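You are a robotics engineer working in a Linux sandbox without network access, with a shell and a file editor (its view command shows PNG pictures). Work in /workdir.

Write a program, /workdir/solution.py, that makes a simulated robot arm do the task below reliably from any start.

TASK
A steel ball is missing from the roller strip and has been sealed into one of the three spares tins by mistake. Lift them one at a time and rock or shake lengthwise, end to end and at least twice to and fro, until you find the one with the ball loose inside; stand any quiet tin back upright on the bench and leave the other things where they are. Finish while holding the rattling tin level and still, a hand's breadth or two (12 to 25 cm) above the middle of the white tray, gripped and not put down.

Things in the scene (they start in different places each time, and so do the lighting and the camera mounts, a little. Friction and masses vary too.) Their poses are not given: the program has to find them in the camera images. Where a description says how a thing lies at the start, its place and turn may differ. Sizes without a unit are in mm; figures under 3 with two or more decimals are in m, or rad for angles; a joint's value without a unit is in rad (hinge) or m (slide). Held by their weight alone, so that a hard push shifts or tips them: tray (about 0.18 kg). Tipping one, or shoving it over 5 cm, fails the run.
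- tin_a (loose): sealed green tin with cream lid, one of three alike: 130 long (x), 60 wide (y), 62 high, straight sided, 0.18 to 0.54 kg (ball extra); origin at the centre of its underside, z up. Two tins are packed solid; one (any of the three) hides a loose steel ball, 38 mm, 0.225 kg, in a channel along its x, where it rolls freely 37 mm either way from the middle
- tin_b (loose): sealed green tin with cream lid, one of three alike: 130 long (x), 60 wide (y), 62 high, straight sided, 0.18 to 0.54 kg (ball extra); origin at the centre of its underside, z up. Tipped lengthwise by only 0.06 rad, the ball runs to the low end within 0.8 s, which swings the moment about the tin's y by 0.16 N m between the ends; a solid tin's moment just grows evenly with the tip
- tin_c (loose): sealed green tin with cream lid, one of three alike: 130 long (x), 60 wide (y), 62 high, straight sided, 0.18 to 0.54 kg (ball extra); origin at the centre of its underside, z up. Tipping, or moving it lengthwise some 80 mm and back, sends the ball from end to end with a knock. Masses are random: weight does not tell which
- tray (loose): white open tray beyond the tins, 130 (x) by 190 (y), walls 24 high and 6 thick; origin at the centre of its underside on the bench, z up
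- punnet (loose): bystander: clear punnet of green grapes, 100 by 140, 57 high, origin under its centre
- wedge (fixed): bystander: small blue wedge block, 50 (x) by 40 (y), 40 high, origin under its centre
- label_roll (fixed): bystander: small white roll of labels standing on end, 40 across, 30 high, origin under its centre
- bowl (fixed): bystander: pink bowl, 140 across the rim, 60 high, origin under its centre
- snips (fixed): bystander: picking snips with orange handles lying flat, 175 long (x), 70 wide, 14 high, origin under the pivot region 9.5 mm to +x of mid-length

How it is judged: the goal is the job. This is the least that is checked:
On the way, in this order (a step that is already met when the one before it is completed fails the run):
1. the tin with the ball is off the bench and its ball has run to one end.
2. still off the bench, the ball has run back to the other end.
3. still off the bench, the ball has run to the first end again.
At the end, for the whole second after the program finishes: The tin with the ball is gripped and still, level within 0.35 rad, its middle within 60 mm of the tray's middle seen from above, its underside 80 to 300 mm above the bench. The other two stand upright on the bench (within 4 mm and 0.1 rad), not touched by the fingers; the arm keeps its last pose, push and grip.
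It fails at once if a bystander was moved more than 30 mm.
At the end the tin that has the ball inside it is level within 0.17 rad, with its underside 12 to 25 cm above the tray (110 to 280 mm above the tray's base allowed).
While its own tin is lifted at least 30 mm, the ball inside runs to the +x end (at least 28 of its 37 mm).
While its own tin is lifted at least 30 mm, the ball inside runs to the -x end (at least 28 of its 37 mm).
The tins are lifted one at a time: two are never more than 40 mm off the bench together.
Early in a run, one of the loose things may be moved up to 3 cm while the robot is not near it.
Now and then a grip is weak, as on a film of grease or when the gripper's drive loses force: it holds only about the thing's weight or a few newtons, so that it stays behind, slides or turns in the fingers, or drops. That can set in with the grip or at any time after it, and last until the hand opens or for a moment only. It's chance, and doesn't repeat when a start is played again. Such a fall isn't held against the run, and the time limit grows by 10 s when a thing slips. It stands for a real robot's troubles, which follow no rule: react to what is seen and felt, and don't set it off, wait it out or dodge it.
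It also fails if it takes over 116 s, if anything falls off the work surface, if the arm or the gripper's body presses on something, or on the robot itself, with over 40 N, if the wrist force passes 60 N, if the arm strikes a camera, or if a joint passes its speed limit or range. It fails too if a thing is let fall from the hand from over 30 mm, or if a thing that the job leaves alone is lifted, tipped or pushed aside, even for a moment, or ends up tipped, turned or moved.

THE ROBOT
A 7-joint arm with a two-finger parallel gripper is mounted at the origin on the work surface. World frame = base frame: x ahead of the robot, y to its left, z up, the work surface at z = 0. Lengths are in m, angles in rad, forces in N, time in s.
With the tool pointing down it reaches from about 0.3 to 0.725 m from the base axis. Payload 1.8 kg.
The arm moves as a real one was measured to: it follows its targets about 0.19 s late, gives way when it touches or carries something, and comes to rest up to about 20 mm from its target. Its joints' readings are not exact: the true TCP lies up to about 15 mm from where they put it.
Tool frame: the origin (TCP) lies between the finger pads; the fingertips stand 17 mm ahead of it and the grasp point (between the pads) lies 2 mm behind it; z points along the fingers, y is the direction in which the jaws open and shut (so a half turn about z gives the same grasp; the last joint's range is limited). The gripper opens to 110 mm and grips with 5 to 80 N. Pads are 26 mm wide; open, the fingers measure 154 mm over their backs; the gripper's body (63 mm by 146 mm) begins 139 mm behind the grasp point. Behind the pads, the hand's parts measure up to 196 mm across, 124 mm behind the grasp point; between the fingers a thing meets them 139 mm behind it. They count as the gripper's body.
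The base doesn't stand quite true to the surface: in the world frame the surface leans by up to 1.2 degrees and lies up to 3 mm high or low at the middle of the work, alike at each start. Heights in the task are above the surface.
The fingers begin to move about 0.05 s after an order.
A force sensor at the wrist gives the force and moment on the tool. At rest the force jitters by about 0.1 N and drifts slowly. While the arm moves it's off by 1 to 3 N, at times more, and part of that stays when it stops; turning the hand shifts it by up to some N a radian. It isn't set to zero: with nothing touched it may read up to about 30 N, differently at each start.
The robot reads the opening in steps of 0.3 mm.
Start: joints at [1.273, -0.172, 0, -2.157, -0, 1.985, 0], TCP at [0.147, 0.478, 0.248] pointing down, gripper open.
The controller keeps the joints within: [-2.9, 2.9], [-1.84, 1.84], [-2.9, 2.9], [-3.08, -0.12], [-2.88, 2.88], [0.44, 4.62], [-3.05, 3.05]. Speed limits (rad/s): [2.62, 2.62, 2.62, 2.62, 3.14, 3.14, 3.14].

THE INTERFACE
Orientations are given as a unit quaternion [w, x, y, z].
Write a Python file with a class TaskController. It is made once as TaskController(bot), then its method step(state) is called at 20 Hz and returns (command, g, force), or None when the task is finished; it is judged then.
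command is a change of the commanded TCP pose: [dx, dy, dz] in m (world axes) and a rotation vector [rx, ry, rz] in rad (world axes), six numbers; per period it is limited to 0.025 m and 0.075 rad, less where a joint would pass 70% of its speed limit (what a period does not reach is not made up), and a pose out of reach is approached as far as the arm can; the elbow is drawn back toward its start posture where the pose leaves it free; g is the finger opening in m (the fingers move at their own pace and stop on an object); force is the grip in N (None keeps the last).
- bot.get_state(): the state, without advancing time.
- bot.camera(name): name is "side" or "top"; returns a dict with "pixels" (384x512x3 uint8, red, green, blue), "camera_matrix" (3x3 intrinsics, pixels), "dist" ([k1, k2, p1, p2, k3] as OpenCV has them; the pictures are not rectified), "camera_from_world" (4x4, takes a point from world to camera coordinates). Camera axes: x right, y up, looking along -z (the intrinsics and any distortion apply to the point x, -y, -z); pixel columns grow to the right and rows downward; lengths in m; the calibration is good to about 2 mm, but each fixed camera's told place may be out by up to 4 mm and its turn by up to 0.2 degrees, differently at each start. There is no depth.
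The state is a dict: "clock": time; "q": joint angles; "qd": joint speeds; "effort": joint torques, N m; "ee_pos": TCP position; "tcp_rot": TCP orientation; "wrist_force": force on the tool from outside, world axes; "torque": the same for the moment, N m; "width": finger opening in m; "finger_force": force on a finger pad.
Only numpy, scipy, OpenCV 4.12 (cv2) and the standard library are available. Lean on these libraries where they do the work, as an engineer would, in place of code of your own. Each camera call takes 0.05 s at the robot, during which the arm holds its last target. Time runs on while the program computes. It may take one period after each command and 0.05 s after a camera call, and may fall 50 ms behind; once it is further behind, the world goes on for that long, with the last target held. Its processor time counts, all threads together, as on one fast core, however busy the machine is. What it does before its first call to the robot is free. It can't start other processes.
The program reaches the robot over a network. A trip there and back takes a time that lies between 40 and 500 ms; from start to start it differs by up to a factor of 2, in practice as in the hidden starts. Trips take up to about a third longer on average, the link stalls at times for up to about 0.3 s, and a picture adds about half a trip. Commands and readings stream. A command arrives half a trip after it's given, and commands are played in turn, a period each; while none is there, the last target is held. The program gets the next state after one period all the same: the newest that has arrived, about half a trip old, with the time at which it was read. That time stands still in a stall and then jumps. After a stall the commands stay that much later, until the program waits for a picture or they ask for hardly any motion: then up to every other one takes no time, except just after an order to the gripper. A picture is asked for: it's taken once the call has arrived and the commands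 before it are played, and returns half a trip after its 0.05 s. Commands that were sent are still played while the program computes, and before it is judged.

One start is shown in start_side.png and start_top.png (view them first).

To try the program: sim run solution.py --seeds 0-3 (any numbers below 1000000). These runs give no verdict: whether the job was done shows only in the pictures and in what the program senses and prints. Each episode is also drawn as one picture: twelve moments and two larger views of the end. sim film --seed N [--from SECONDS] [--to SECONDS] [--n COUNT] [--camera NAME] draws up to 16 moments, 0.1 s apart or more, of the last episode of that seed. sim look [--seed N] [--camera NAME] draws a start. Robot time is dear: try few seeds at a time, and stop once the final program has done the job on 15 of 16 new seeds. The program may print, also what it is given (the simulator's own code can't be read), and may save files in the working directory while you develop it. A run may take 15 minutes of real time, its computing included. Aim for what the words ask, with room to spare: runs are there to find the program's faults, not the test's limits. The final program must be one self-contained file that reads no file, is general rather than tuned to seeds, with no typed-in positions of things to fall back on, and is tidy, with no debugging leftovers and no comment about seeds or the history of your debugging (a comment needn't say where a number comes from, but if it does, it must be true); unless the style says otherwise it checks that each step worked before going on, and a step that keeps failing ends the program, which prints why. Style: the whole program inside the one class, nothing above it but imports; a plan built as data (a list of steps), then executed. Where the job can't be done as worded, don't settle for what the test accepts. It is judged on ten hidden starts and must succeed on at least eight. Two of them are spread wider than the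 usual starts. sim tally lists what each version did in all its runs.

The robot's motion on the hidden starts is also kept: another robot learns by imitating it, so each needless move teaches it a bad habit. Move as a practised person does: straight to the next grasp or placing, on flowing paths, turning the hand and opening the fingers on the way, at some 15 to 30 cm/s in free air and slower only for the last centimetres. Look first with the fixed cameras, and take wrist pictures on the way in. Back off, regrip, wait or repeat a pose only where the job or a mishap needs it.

View /workdir/start_side.png

View /workdir/start_top.png

```bash
cd /workdir; ls -la; sim --help; sim run --help; sim look --help; sim film --help; python3 -V; nproc
```

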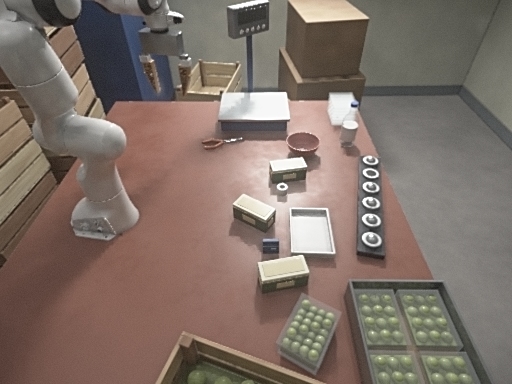

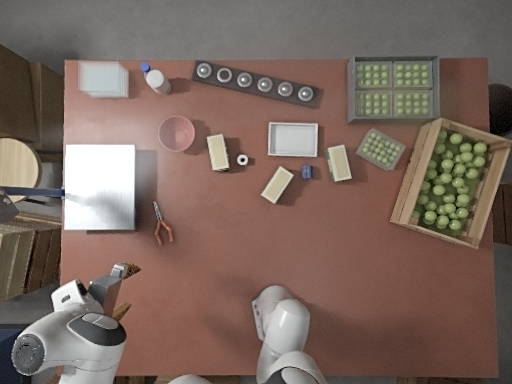

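```text
total 552
drwxr-xr-x  3 agent agent   4096 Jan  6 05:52 .
drwxr-xr-x 23 root  root    4096 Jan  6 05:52 ..
drwxr-xr-x  2 agent agent   4096 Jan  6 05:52 pics
-rw-r--r--  1 agent agent 285127 Jan  1  1970 start_side.png
-rw-r--r--  1 agent agent 263240 Jan  1  1970 start_top.png
usage: sim [-h] {run,look,film,tally} ...

positional arguments:
  {run,look,film,tally}

options:
  -h, --help            show this help message and exit
usage: sim run [-h] [--seeds SEEDS] [--film] program

positional arguments:
  program

options:
  -h, --help     show this help message and exit
  --seeds SEEDS
  --film
usage: sim look [-h] [--seed SEED] [--camera CAMERA]

options:
  -h, --help       show this help message and exit
  --seed SEED
  --camera CAMERA
usage: sim film [-h] [--seed SEED] [--from START] [--to STOP] [--n N]
                [--camera CAMERA]

options:
  -h, --help       show this help message and exit
  --seed SEED
  --from START
  --to STOP
  --n N
  --camera CAMERA
Python 3.13.15
4
```

```bash
cd /workdir; for s in 0 1 2 3 4 5; do sim look --seed $s; done; ls pics; sim tally
```

```text
picture: /workdir/pics/look_1.png
picture: /workdir/pics/look_2.png
picture: /workdir/pics/look_3.png
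picture: /workdir/pics/look_4.png
picture: /workdir/pics/look_5.png
picture: /workdir/pics/look_6.png
look_1.png
look_2.png
look_3.png
look_4.png
look_5.png
look_6.png
no runs yet
```

```bash
cd /workdir; python3 -c "
import cv2,numpy as np
im=[cv2.imread(f'pics/look_{i}.png') for i in range(1,7)]
print(im[0].shape)
cv2.imwrite('m.png',np.vstack([np.hstack(im[i:i+2]) for i in (0,2,4)]))
"
```

View /workdir/m.png

```text
(384, 512, 3)
```

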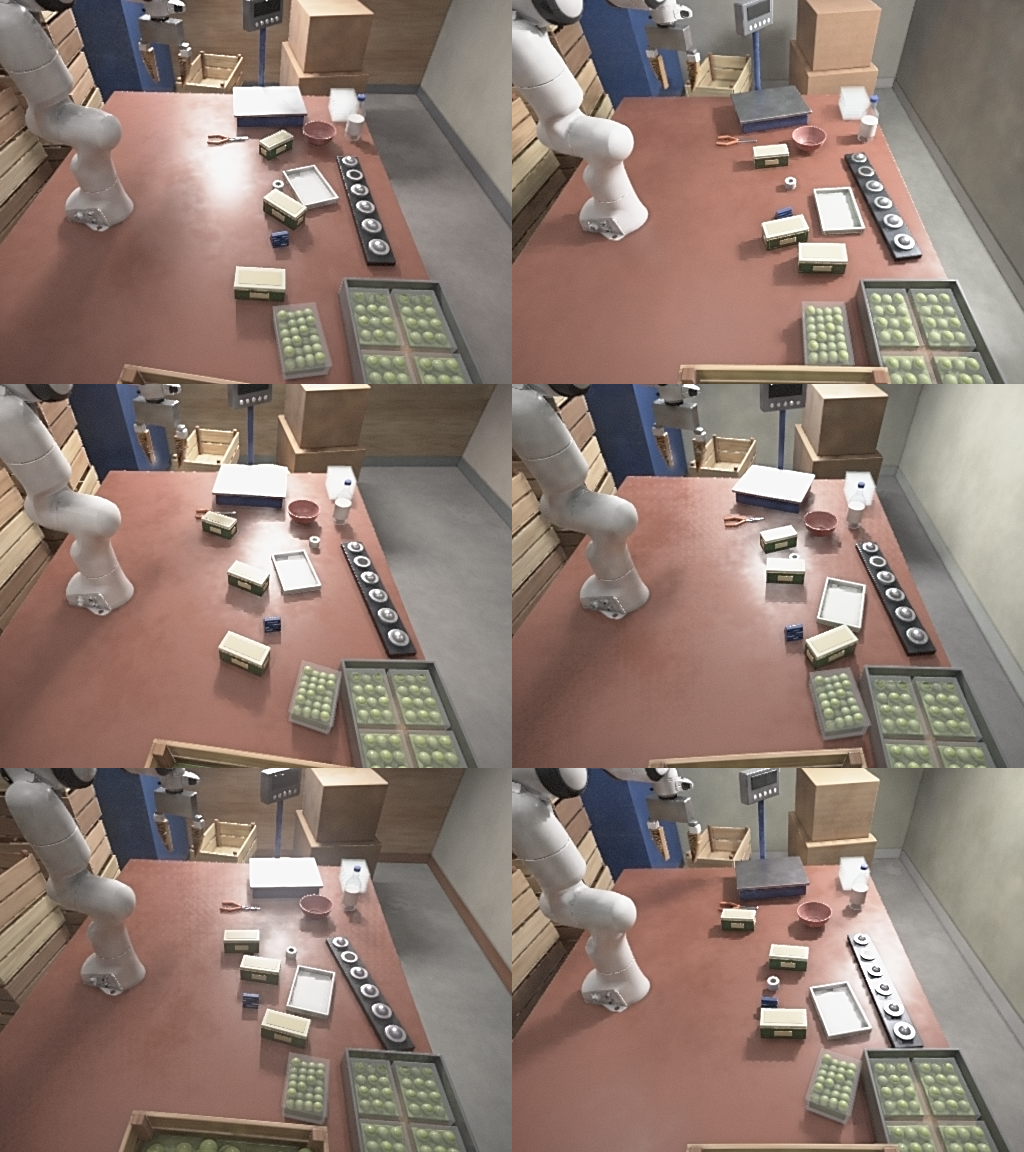

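```bash
cd /workdir; mkdir -p data; cat > grab.py <<'E'
import pickle, time, os
import numpy as np
class TaskController:
    def __init__(s, bot):
        s.bot=bot
        st=bot.get_state()
        d={'state':st}
        for n in('top','side'):
            d[n]=bot.camera(n); print(n,bot.get_state()['clock'])
        k=len(os.listdir('data'))
        pickle.dump(d,open(f'data/g{time.time_ns()}.pkl','wb'))
        print(st)
        for n in('top','side'): print({k:v for k,v in d[n].items() if k!='pixels'})
    def step(s,st): return None
E
time sim run grab.py --seeds 0-1; ls data pics
```

```text
seed 0: ran (2.04 s)
  peaks (forces smoothed over 0.04 s; joint_speed as a share of its limit): {'wrist_N': 0.05, 'joint_speed': 0.0}
  printed:
    top 0.2667
    side 0.6333
    {'clock': 0.0, 'q': array([ 1.27299830e+00, -1.72024980e-01,  2.24976990e-06, -2.16029667e+00,
            1.19317121e-07,  1.98532496e+00,  3.33527245e-06]), 'qd': array([-1.00597884e-03, -3.52134527e-04, -7.05308777e-04,  1.62665112e-04,
            6.15795911e-04,  1.69211009e-03,  5.57456335e-05]), 'effort': array([ -0.19209467, -26.71284394,  -0.35879433,  25.62073956,
             0.74690477,   2.76531846,   0.10487308]), 'ee_pos': array([0.14632068, 0.4767345 , 0.2466204 ]), 'tcp_rot': array([ 0.00087586,  0.804181  ,  0.59438266, -0.00118477]), 'wrist_force': array([  6.09988505,  11.6895038 , -19.57771901]), 'torque': array([ 0.31256331, -0.38614534, -0.13472871]), 'finger_force': 0.0, 'width': 0.11051000000000001}
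    {'camera_matrix': array([[298.10590515,   0.        , 257.05083133],
           [  0.        , 298.10590515, 188.3625263 ],
           [  0.        ,   0.        ,   1.        ]]), 'dist': array([0.01664155, 0.        , 0.        , 0.        , 0.        ]), 'camera_from_world': array([[-0.00584563, -0.99985188,  0.01618776,  0.06337795],
           [ 0.99861893, -0.00499168,  0.05230027, -0.47826877],
           [-0.05221172,  0.01647113,  0.99850019, -1.15411706],
           [ 0.        ,  0.        ,  0.        ,  1.        ]])}
    {'camera_matrix': array([[333.77093966,   0.        , 255.51990686],
           [  0.        , 333.77093966, 192.46024876],
           [  0.        ,   0.        ,   1.        ]]), 'dist': array([0.03315275, 0.        , 0.        , 0.        , 0.        ]), 'camera_from_world': array([[ 0.99967392,  0.02543872, -0.00221992, -0.4812502 ],
           [-0.01593484,  0.68939521,  0.72421014, -0.06339635],
           [ 0.01995338, -0.72393862,  0.68957577, -1.12743475],
           [ 0.        ,  0.        ,  0.        ,  1.        ]])}
seed 1: ran (2.14 s)
  peaks (forces smoothed over 0.04 s; joint_speed as a share of its limit): {'wrist_N': 0.05, 'joint_speed': 0.0}
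  printed:
    top 0.3
    side 0.7167
    {'clock': 0.0, 'q': array([ 1.27300039e+00, -1.72023061e-01, -6.70751335e-07, -2.16029875e+00,
            7.10897468e-07,  1.98533050e+00, -8.04028890e-07]), 'qd': array([-8.76044881e-04, -2.21487964e-05,  9.89932064e-04,  9.31348035e-04,
            7.27332096e-04,  1.01765141e-03,  3.10309941e-04]), 'effort': array([ -0.18692907, -26.67440693,  -0.34031626,  25.66649452,
             0.78114397,   2.78008097,   0.10427126]), 'ee_pos': array([0.1463211 , 0.47673522, 0.24661894]), 'tcp_rot': array([ 0.00087498,  0.80418008,  0.59438391, -0.00118446]), 'wrist_force': array([  1.73123602, -11.16852548,  -5.04904281]), 'torque': array([-0.13099563,  0.02724537, -0.11870913]), 'finger_force': 0.0, 'width': 0.11051000000000001}
    {'camera_matrix': array([[298.10590515,   0.        , 257.05083133],
           [  0.        , 298.10590515, 188.3625263 ],
           [  0.        ,   0.        ,   1.        ]]), 'dist': array([0.01664155, 0.        , 0.        , 0.        , 0.        ]), 'camera_from_world': array([[-0.02016526, -0.99971015,  0.01315177,  0.08245053],
           [ 0.99787044, -0.01930851,  0.06230385, -0.4750125 ],
           [-0.06203185,  0.01438013,  0.99797057, -1.17289707],
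           [ 0.        ,  0.        ,  0.        ,  1.        ]])}
    {'camera_matrix': array([[333.77093966,   0.        , 255.51990686],
           [  0.        , 333.77093966, 192.46024876],
           [  0.        ,   0.        ,   1.        ]]), 'dist': array([0.03315275, 0.        , 0.        , 0.        , 0.        ]), 'camera_from_world': array([[ 0.99955626,  0.00162922, -0.02974264, -0.47591557],
           [ 0.0201662 ,  0.69786125,  0.71594902, -0.08859281],
           [ 0.02192268, -0.71623113,  0.69751872, -1.12828886],
           [ 0.        ,  0.        ,  0.        ,  1.        ]])}
2 run
data:
g1799214826587722895.pkl
g1799214826888501620.pkl

pics:
look_1.png
look_2.png
look_3.png
look_4.png
look_5.png
look_6.png

real	0m3.848s
user	0m0.037s
sys	0m0.012s
```

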